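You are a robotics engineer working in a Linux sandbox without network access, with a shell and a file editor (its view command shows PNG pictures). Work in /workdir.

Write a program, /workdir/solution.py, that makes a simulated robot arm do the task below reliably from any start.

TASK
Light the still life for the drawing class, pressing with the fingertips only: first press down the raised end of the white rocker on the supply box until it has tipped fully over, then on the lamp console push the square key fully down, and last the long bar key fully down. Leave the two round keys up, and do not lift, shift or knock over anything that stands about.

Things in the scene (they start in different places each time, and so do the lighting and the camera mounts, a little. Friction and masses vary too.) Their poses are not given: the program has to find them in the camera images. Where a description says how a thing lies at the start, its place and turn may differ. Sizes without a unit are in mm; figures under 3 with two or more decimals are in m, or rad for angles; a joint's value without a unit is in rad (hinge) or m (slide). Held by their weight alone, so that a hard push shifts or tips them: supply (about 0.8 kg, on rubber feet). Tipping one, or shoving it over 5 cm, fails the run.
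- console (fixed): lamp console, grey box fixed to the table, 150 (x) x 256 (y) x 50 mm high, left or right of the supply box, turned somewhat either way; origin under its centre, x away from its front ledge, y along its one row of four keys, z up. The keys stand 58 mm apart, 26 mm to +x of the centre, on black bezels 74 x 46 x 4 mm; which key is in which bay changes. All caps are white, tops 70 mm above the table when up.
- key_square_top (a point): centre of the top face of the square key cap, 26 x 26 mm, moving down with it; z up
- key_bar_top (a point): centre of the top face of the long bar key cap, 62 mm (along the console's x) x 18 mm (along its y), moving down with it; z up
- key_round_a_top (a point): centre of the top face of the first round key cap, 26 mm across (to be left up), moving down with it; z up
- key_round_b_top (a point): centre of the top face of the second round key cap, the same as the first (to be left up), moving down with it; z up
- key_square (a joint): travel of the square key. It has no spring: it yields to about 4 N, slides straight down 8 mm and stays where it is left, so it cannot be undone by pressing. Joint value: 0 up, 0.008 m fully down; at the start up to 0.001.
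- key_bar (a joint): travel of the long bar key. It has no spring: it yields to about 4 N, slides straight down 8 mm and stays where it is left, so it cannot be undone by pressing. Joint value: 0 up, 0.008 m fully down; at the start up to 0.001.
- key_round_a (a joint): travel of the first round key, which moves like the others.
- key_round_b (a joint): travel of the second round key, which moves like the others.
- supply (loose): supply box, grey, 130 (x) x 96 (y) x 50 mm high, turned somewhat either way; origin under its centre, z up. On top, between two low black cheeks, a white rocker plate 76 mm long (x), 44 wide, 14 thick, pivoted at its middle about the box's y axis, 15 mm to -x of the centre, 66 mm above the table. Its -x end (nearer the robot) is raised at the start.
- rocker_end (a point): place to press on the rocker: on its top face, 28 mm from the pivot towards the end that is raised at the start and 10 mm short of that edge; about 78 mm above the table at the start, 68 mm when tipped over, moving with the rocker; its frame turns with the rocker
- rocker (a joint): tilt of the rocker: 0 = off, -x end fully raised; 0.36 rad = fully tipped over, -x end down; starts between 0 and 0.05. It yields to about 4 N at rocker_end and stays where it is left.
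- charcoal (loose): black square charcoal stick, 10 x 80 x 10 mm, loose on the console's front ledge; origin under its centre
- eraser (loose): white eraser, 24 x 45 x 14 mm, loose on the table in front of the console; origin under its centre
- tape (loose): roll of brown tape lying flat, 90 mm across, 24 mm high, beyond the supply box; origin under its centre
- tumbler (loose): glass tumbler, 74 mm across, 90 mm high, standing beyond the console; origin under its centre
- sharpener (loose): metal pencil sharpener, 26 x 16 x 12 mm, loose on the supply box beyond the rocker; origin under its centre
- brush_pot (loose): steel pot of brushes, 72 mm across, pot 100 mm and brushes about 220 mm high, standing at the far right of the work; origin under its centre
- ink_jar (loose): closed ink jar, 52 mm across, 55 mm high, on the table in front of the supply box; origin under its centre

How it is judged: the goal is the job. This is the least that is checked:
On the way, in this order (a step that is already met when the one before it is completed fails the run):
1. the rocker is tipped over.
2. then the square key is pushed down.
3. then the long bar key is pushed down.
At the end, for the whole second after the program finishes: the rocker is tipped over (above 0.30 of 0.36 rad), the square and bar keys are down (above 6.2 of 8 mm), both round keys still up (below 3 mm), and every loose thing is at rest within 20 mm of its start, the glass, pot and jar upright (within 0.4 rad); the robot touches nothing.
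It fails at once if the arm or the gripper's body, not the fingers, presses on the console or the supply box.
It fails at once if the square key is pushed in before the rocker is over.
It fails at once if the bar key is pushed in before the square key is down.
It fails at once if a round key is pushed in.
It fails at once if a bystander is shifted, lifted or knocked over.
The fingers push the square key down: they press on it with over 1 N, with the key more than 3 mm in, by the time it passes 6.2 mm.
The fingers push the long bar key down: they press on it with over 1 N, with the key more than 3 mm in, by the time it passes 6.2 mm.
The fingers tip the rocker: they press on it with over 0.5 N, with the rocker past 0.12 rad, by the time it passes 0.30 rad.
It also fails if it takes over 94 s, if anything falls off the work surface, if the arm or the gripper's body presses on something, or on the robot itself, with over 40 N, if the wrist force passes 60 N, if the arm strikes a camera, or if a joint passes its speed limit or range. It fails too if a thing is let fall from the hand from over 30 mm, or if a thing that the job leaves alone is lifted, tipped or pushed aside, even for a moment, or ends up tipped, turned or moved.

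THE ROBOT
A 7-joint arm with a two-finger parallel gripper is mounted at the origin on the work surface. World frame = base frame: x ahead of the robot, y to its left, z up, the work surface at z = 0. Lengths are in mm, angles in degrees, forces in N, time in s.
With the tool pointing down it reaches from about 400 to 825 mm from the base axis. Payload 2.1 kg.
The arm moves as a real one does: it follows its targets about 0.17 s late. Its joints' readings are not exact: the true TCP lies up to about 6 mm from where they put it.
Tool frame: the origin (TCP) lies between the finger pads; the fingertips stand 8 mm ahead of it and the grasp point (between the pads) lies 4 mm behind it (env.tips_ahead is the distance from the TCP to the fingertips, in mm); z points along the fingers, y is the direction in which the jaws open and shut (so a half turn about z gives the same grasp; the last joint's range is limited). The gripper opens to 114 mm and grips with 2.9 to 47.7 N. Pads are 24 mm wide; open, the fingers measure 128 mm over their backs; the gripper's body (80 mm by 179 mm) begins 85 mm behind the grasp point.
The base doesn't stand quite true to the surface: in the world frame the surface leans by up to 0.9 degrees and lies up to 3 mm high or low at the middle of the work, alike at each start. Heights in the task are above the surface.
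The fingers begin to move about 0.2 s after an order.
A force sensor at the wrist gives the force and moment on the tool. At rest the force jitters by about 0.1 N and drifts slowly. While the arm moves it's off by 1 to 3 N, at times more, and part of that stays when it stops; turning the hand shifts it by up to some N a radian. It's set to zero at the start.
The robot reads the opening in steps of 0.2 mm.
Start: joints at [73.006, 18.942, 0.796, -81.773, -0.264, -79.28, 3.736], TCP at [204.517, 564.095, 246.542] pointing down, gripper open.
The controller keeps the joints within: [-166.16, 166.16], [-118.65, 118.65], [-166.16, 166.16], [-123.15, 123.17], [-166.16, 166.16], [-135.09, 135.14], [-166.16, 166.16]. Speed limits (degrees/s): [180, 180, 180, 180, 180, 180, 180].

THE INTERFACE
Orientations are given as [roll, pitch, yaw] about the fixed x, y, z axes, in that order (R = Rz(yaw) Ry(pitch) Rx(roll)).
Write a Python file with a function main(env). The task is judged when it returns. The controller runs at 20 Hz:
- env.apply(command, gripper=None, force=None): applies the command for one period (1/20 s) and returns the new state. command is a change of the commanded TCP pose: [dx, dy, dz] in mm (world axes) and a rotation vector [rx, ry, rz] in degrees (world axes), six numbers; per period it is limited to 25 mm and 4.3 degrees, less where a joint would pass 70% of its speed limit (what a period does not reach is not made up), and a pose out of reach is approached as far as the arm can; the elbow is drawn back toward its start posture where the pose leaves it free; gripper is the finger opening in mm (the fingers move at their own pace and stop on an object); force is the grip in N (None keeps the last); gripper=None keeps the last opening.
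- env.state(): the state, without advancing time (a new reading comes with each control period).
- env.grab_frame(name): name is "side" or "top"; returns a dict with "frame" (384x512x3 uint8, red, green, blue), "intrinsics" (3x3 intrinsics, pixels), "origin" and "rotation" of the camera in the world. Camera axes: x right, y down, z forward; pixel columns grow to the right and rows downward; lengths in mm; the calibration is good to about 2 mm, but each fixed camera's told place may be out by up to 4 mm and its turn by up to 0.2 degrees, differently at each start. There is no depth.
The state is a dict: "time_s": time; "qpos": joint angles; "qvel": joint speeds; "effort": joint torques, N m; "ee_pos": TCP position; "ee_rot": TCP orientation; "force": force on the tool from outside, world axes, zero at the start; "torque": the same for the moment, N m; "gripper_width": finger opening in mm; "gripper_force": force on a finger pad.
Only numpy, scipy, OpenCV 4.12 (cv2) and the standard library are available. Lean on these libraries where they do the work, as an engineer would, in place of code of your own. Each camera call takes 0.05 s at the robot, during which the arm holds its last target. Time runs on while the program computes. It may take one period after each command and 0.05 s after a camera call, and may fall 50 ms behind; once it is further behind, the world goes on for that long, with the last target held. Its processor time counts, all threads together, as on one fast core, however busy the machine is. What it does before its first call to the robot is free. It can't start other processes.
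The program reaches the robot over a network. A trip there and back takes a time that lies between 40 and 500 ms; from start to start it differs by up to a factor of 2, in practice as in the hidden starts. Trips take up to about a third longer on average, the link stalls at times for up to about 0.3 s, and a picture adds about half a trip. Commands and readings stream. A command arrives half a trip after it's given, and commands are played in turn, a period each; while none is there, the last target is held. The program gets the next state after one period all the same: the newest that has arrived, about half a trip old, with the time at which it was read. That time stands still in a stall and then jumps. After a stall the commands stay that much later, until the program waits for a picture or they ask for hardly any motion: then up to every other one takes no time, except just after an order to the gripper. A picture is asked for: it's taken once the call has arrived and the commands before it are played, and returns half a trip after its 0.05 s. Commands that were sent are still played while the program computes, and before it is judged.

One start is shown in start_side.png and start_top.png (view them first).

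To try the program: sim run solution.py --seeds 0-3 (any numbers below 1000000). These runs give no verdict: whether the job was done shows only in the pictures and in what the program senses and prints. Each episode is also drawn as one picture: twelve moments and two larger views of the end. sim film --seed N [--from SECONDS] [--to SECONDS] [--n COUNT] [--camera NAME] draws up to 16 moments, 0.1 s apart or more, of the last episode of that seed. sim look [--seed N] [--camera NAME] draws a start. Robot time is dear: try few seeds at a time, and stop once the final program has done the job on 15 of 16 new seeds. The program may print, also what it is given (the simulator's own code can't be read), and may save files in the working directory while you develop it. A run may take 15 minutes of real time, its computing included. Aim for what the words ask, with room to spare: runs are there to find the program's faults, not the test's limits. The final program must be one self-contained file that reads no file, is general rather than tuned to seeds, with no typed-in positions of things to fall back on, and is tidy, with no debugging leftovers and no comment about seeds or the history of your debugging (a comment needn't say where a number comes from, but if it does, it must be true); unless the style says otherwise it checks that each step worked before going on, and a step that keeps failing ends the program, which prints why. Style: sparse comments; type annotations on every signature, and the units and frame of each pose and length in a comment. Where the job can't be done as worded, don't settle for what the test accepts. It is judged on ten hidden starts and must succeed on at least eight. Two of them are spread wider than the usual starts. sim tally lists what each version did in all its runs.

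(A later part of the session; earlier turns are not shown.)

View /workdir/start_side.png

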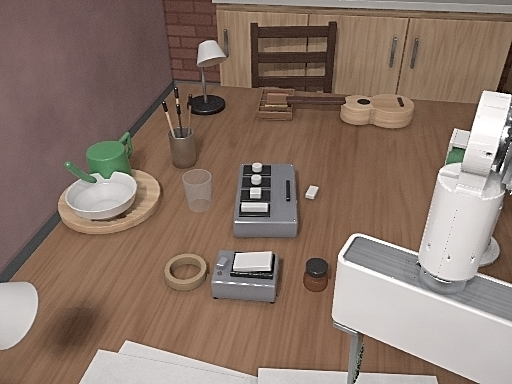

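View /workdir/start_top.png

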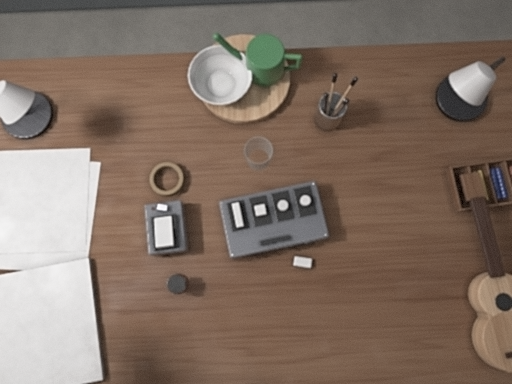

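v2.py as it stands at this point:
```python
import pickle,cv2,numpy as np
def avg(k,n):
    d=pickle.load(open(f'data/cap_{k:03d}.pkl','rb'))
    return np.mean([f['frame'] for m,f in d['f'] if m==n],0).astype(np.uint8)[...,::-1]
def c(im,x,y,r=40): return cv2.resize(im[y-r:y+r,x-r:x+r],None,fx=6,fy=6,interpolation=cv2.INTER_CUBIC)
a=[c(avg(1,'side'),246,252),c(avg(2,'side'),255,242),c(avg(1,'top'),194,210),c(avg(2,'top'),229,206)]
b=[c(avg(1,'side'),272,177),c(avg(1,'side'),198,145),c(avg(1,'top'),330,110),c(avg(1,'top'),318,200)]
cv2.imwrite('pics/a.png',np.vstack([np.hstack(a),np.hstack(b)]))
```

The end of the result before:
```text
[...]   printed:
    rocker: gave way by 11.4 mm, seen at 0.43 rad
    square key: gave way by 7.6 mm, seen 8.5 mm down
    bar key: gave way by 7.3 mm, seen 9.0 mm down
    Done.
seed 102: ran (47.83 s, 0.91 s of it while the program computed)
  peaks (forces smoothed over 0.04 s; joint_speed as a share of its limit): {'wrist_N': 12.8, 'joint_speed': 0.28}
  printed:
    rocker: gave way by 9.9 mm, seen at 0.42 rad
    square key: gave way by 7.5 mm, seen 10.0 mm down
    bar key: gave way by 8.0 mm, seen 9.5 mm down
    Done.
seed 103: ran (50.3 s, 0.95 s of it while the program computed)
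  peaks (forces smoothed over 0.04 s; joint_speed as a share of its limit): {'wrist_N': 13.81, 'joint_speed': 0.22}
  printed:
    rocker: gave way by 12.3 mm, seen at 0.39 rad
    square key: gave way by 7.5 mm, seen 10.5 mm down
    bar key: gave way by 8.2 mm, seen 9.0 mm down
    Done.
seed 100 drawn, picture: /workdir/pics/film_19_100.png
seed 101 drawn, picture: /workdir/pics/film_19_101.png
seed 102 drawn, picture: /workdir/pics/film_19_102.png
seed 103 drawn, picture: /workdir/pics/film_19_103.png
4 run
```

```bash
cd /workdir; sim run solution.py --seeds 104-109; sim run solution.py --seeds 110-115
```

```text
seed 104: ran (47.55 s, 0.85 s of it while the program computed)
  peaks (forces smoothed over 0.04 s; joint_speed as a share of its limit): {'wrist_N': 13.93, 'joint_speed': 0.25}
  printed:
    rocker: gave way by 10.4 mm, seen at 0.40 rad
    square key: gave way by 7.7 mm, seen 9.0 mm down
    bar key: gave way by 8.2 mm, seen 9.5 mm down
    Done.
seed 105: ran (48.69 s, 0.85 s of it while the program computed)
  peaks (forces smoothed over 0.04 s; joint_speed as a share of its limit): {'wrist_N': 13.39, 'joint_speed': 0.19}
  printed:
    rocker: gave way by 9.9 mm, seen at 0.42 rad
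    square key: gave way by 7.9 mm, seen 9.5 mm down
    bar key: gave way by 7.6 mm, seen 9.0 mm down
    Done.
seed 106: ran (46.69 s, 0.82 s of it while the program computed)
  peaks (forces smoothed over 0.04 s; joint_speed as a share of its limit): {'wrist_N': 13.46, 'joint_speed': 0.27}
  printed:
    rocker: gave way by 9.4 mm, seen at 0.35 rad
    square key: gave way by 8.2 mm, seen 9.5 mm down
    bar key: gave way by 7.4 mm, seen 8.5 mm down
    Done.
seed 107: ran (48.49 s, 0.84 s of it while the program computed)
  peaks (forces smoothed over 0.04 s; joint_speed as a share of its limit): {'wrist_N': 12.64, 'joint_speed': 0.23}
  printed:
    rocker: gave way by 10.9 mm, seen at 0.38 rad
    square key: gave way by 7.7 mm, seen 9.0 mm down
    bar key: gave way by 7.8 mm, seen 9.5 mm down
    Done.
seed 108: ran (47.45 s, 0.85 s of it while the program computed)
  peaks (forces smoothed over 0.04 s; joint_speed as a share of its limit): {'wrist_N': 11.9, 'joint_speed': 0.27}
  printed:
    rocker: gave way by 9.3 mm, seen at 0.40 rad
    square key: gave way by 8.0 mm, seen 9.5 mm down
    bar key: gave way by 8.2 mm, seen 8.5 mm down
    Done.
seed 109: ran (47.9 s, 0.91 s of it while the program computed)
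  peaks (forces smoothed over 0.04 s; joint_speed as a share of its limit): {'wrist_N': 13.99, 'joint_speed': 0.21}
  printed:
    rocker: gave way by 10.6 mm, seen at 0.41 rad
    square key: gave way by 8.3 mm, seen 8.5 mm down
    bar key: gave way by 7.9 mm, seen 9.0 mm down
    Done.
seed 104 drawn, picture: /workdir/pics/film_25_104.png
seed 105 drawn, picture: /workdir/pics/film_25_105.png
seed 106 drawn, picture: /workdir/pics/film_25_106.png
seed 107 drawn, picture: /workdir/pics/film_25_107.png
seed 108 drawn, picture: /workdir/pics/film_25_108.png
seed 109 drawn, picture: /workdir/pics/film_25_109.png
6 run
seed 110: ran (47.49 s, 0.92 s of it while the program computed)
  peaks (forces smoothed over 0.04 s; joint_speed as a share of its limit): {'wrist_N': 13.66, 'joint_speed': 0.28}
  printed:
    rocker: gave way by 10.8 mm, seen at 0.42 rad
    square key: gave way by 7.3 mm, seen 9.5 mm down
    bar key: gave way by 8.0 mm, seen 8.5 mm down
    Done.
seed 111: ran (47.64 s, 0.97 s of it while the program computed)
  peaks (forces smoothed over 0.04 s; joint_speed as a share of its limit): {'wrist_N': 12.73, 'joint_speed': 0.25}
  printed:
    rocker: gave way by 10.8 mm, seen at 0.41 rad
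    square key: gave way by 8.0 mm, seen 9.5 mm down
    bar key: gave way by 7.6 mm, seen 9.5 mm down
    Done.
seed 112: ran (46.04 s, 1.14 s of it while the program computed)
  peaks (forces smoothed over 0.04 s; joint_speed as a share of its limit): {'wrist_N': 13.47, 'joint_speed': 0.24}
  printed:
    rocker: gave way by 10.3 mm, seen at 0.43 rad
    square key: gave way by 7.9 mm, seen 10.5 mm down
    bar key: gave way by 7.9 mm, seen 10.5 mm down
    Done.
seed 113: ran (47.66 s, 0.92 s of it while the program computed)
  peaks (forces smoothed over 0.04 s; joint_speed as a share of its limit): {'wrist_N': 14.3, 'joint_speed': 0.18}
  printed:
    rocker: gave way by 9.5 mm, seen at 0.34 rad
    square key: gave way by 7.9 mm, seen 9.5 mm down
    bar key: gave way by 7.8 mm, seen 10.5 mm down
    Done.
seed 114: ran (45.27 s, 0.92 s of it while the program computed)
  peaks (forces smoothed over 0.04 s; joint_speed as a share of its limit): {'wrist_N': 12.68, 'joint_speed': 0.25}
  printed:
    rocker: gave way by 11.5 mm, seen at 0.44 rad
    square key: gave way by 7.8 mm, seen 9.0 mm down
    bar key: gave way by 7.4 mm, seen 9.5 mm down
    Done.
seed 115: ran (47.61 s, 0.75 s of it while the program computed)
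  peaks (forces smoothed over 0.04 s; joint_speed as a share of its limit): {'wrist_N': 13.93, 'joint_speed': 0.28}
  printed:
    rocker: gave way by 11.4 mm, seen at 0.40 rad
    square key: gave way by 8.3 mm, seen 9.0 mm down
    bar key: gave way by 7.9 mm, seen -2.0 mm down
    Done.
seed 110 drawn, picture: /workdir/pics/film_31_110.png
seed 111 drawn, picture: /workdir/pics/film_31_111.png
seed 112 drawn, picture: /workdir/pics/film_31_112.png
seed 113 drawn, picture: /workdir/pics/film_31_113.png
seed 114 drawn, picture: /workdir/pics/film_31_114.png
seed 115 drawn, picture: /workdir/pics/film_31_115.png
6 run
```

```bash
cd /workdir; python3 - <<'E'
import cv2,glob,numpy as np
ims=[]
for s in range(100,116):
    im=cv2.imread(glob.glob(f'pics/film_*_{s}.png')[0])
    a=cv2.resize(im[0:225,0:300],(600,450),interpolation=cv2.INTER_CUBIC)[100:410,130:450];b=im[675:,600:][100:410,130:450]
    t=cv2.resize(np.hstack([a,b]),None,fx=1.5,fy=1.5,interpolation=cv2.INTER_CUBIC);cv2.putText(t,str(s),(5,25),0,.9,(0,255,255),2);ims.append(t)
for j in(0,1): cv2.imwrite(f'pics/e{j}.png',np.vstack([np.hstack(ims[i:i+2]) for i in range(8*j,8*j+8,2)]))
E
sim tally
```

View /workdir/pics/e0.png

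View /workdir/pics/e1.png

View /workdir/pics/film_31_115.png

```text
version 1, cap.py: 4 runs, on seeds 0-3; peak wrist force 0 N, highest fall 0 mm, largest shift of a thing to be left alone 0 mm
version 2, exp1.py: 1 runs, on seeds 0; peak wrist force 22 N, highest fall 0 mm, largest shift of a thing to be left alone 0 mm
version 3, dev.py: 3 runs, on seeds 1-3; peak wrist force 20 N, highest fall 0 mm, largest shift of a thing to be left alone 0 mm
version 4, dev.py: 4 runs, on seeds 2,6,11,58; peak wrist force 15 N, highest fall 0 mm, largest shift of a thing to be left alone 0 mm
version 5, fault.py: 1 runs, on seeds 24; peak wrist force 18 N, highest fall 0 mm, largest shift of a thing to be left alone 0 mm
version 6, dev.py: 1 runs, on seeds 24; peak wrist force 17 N, highest fall 0 mm, largest shift of a thing to be left alone 0 mm
version 7, fault.py: 1 runs, on seeds 24; peak wrist force 17 N, highest fall 0 mm, largest shift of a thing to be left alone 0 mm
version 8, solution.py as it stands: 16 runs, on seeds 100-115; peak wrist force 14 N, highest fall 0 mm, largest shift of a thing to be left alone 0 mm
```

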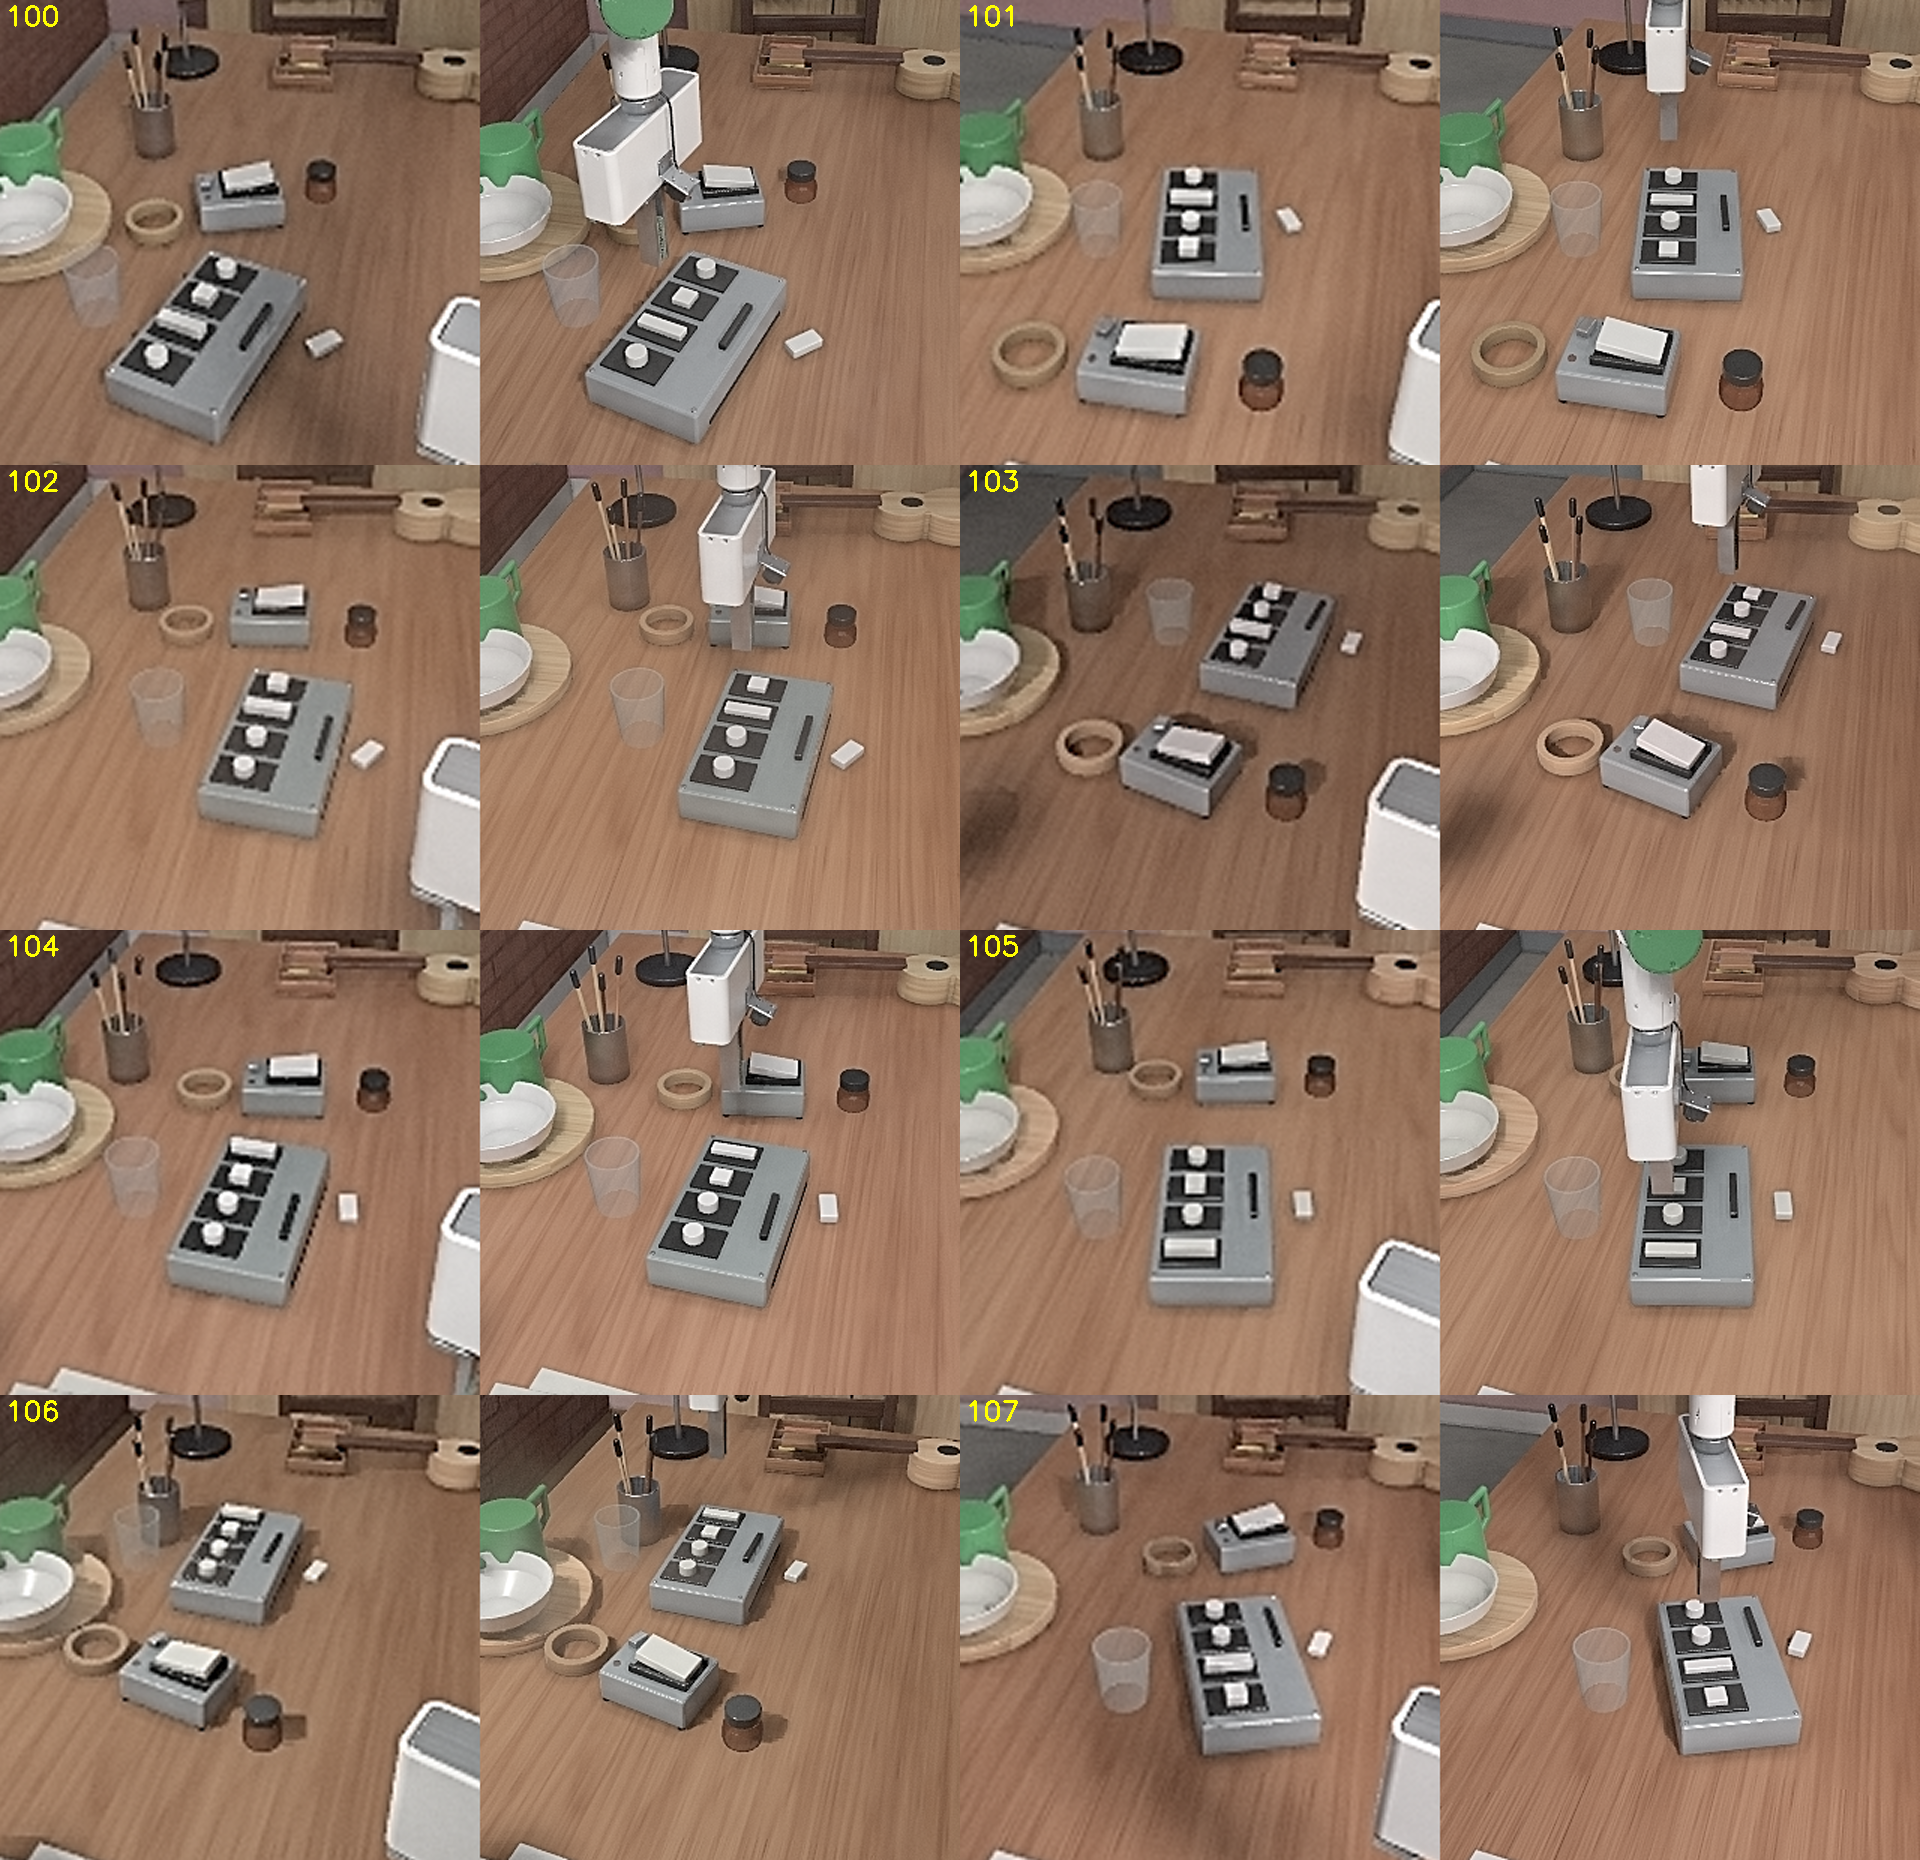

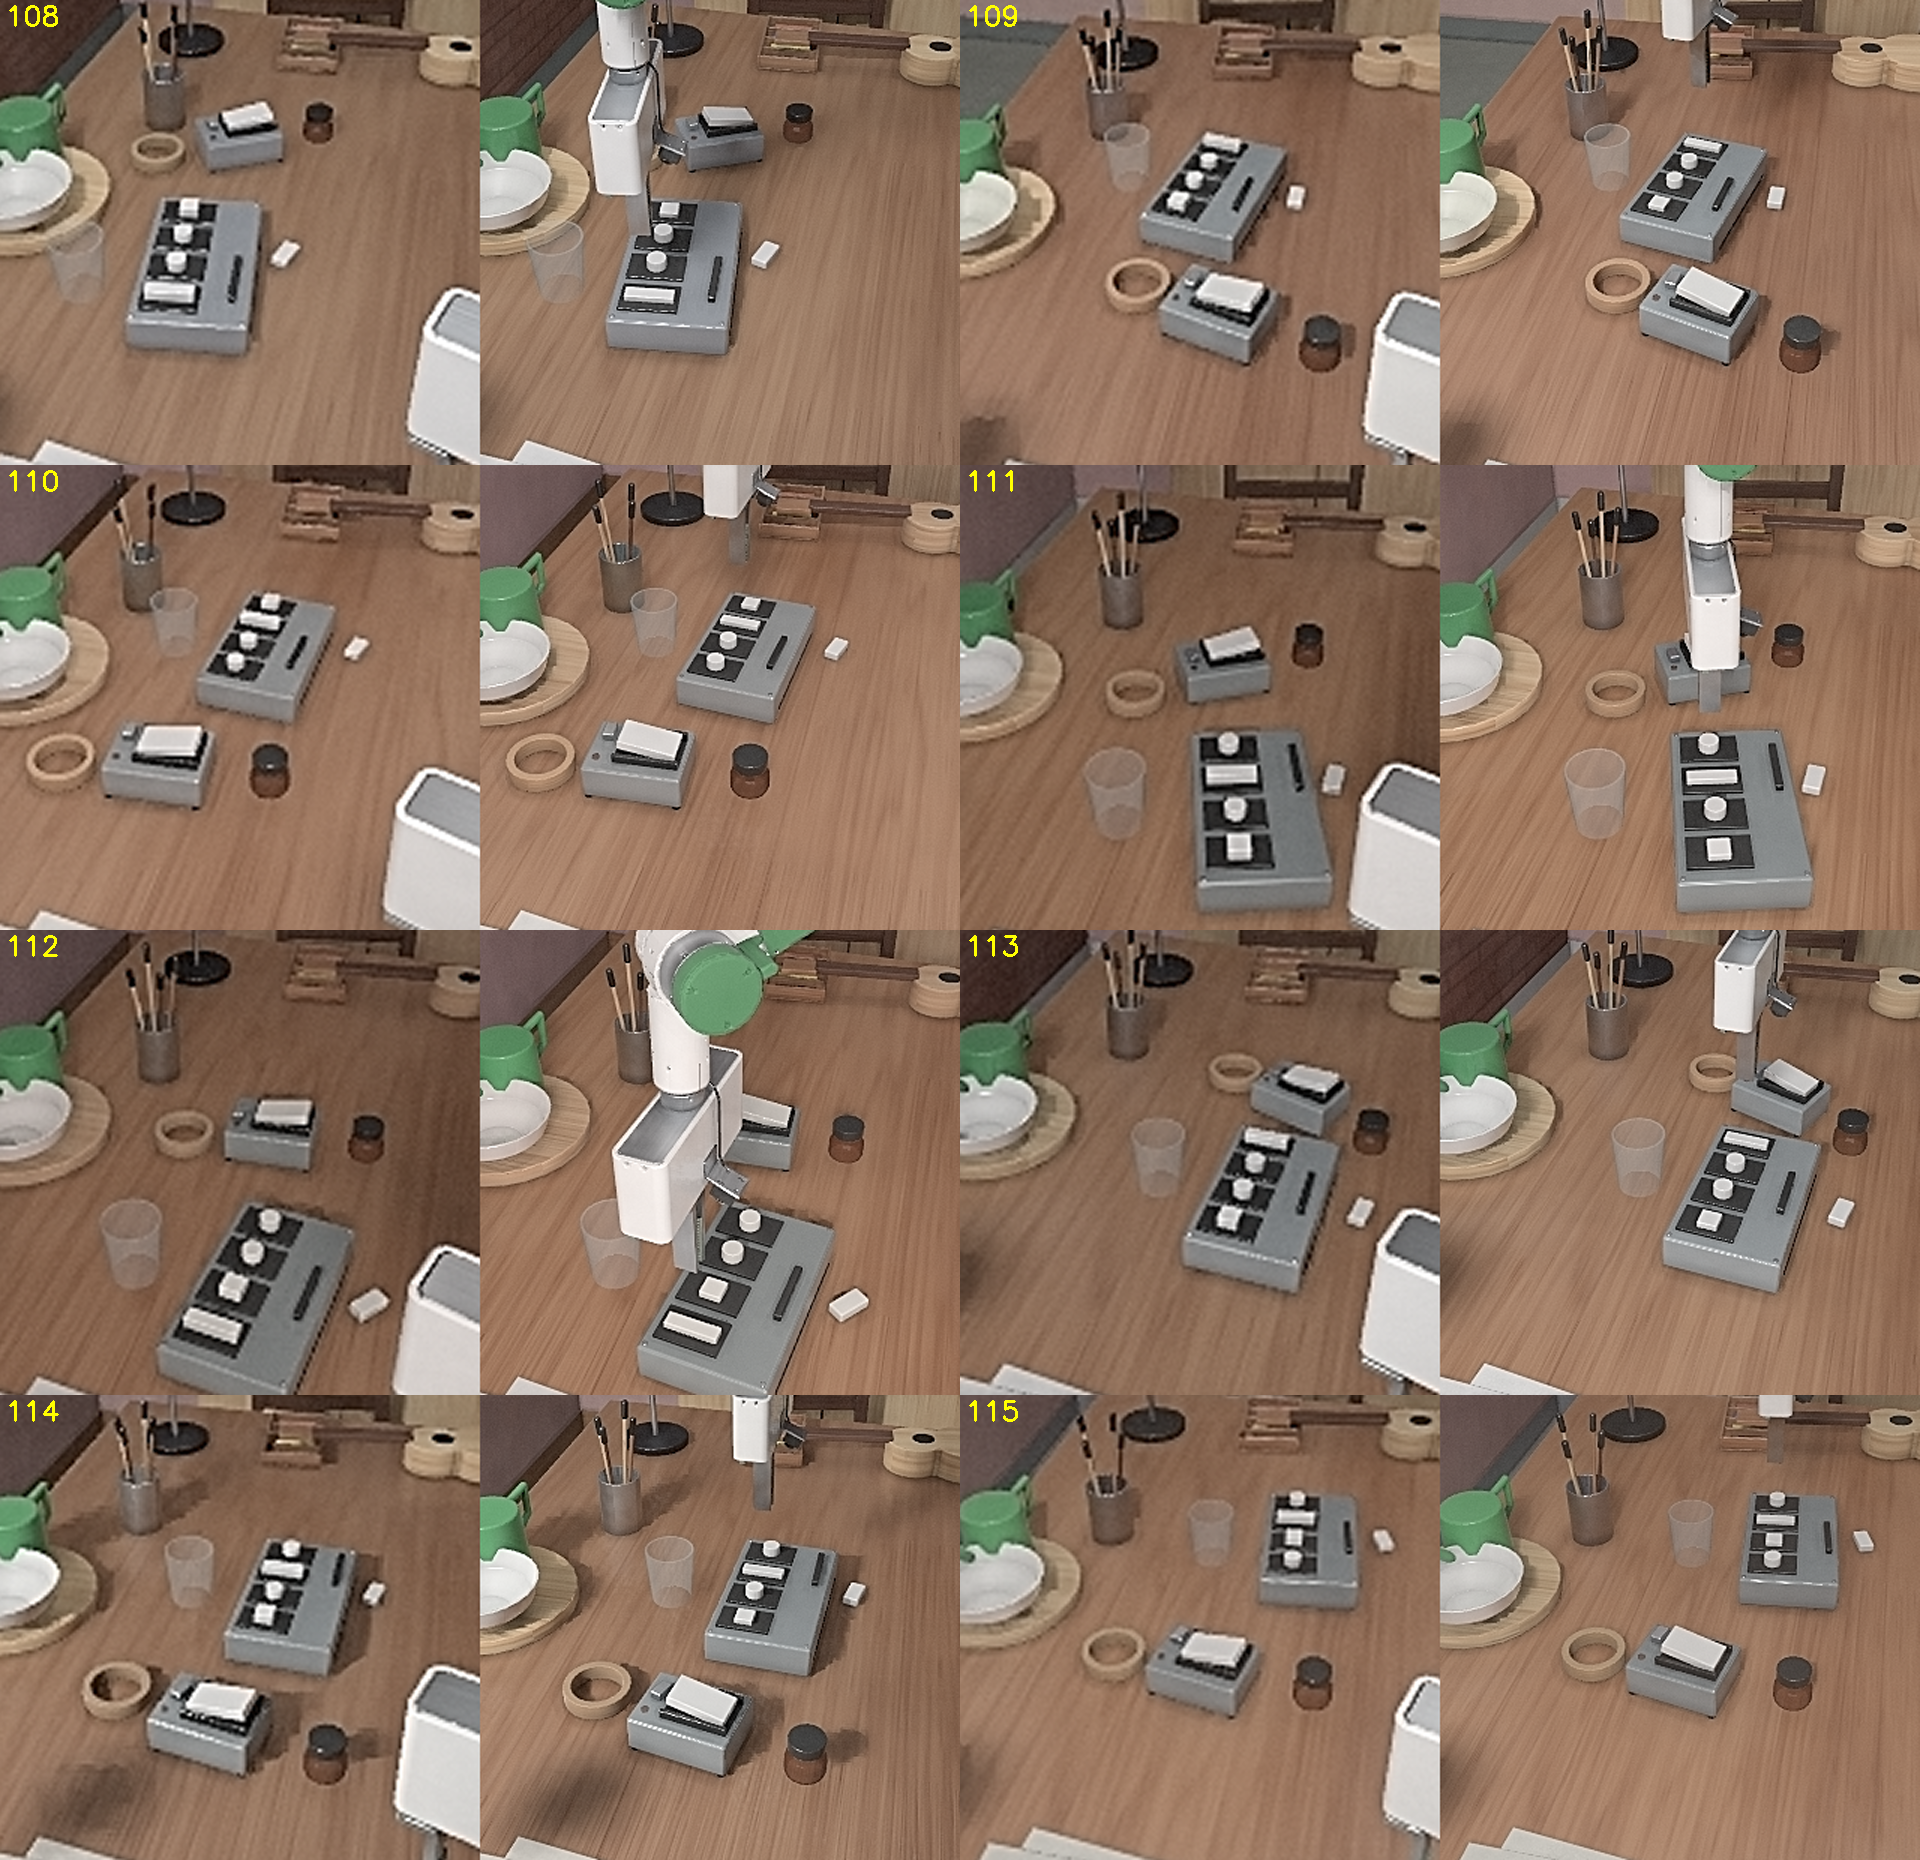

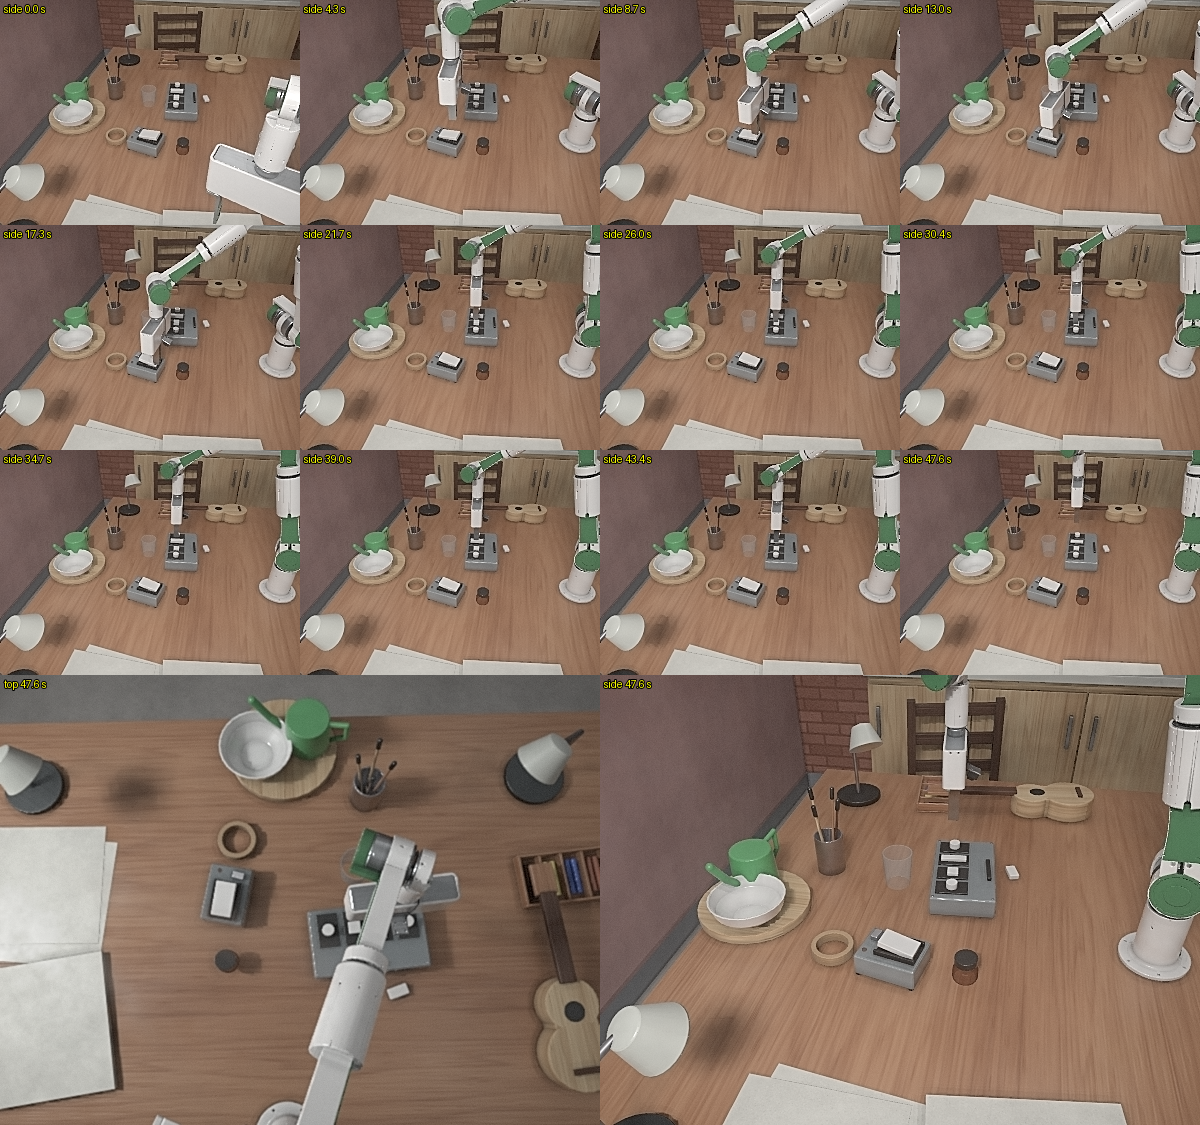

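```bash
cd /workdir; p=$(sim look --seed 115 --camera side | sed 's/picture: //'); python3 - $p <<'E'
import cv2,sys,numpy as np
a=cv2.resize(cv2.imread(sys.argv[1]),(600,450),interpolation=cv2.INTER_CUBIC);b=cv2.imread('pics/film_31_115.png')[675:,600:]
cv2.imwrite('pics/a.png',cv2.resize(np.hstack([x[155:245,320:405] for x in(a,b)]),None,fx=9,fy=9,interpolation=cv2.INTER_CUBIC))
E
mkdir -p scratch; mv a[0-9].py t[0-9].py v[0-9].py vis.py cap.py exp1.py dev.py fault.py wrap_tail.py data scratch/; rm -rf __pycache__; ls; grep -n "lambda\|seed\|open(" solution.py; sim tally | tail -1
```

View /workdir/pics/a.png

```text
pics
scratch
solution.py
start_side.png
start_top.png
version 8, solution.py as it stands: 16 runs, on seeds 100-115; peak wrist force 14 N, highest fall 0 mm, largest shift of a thing to be left alone 0 mm
```

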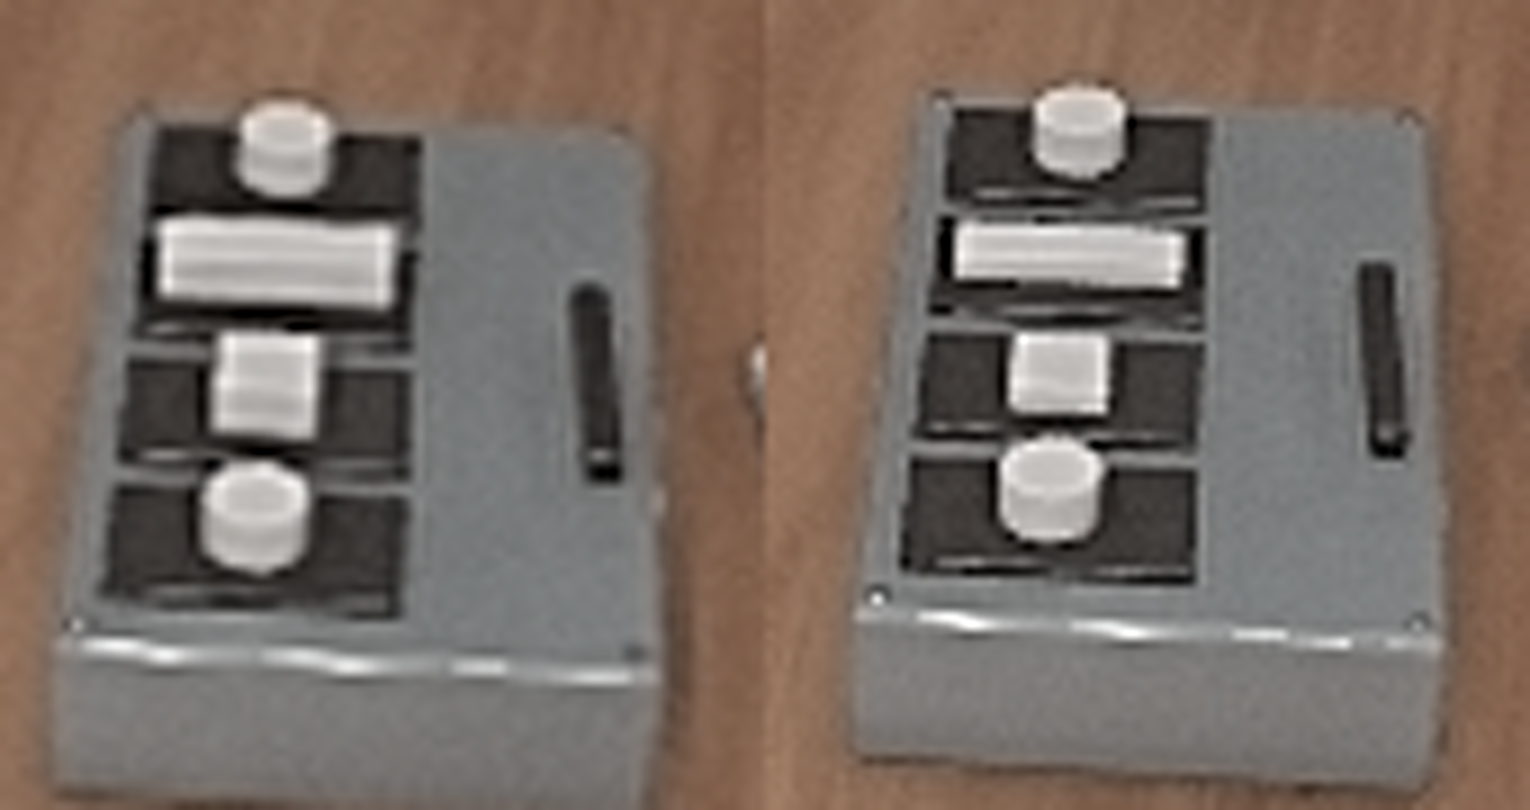

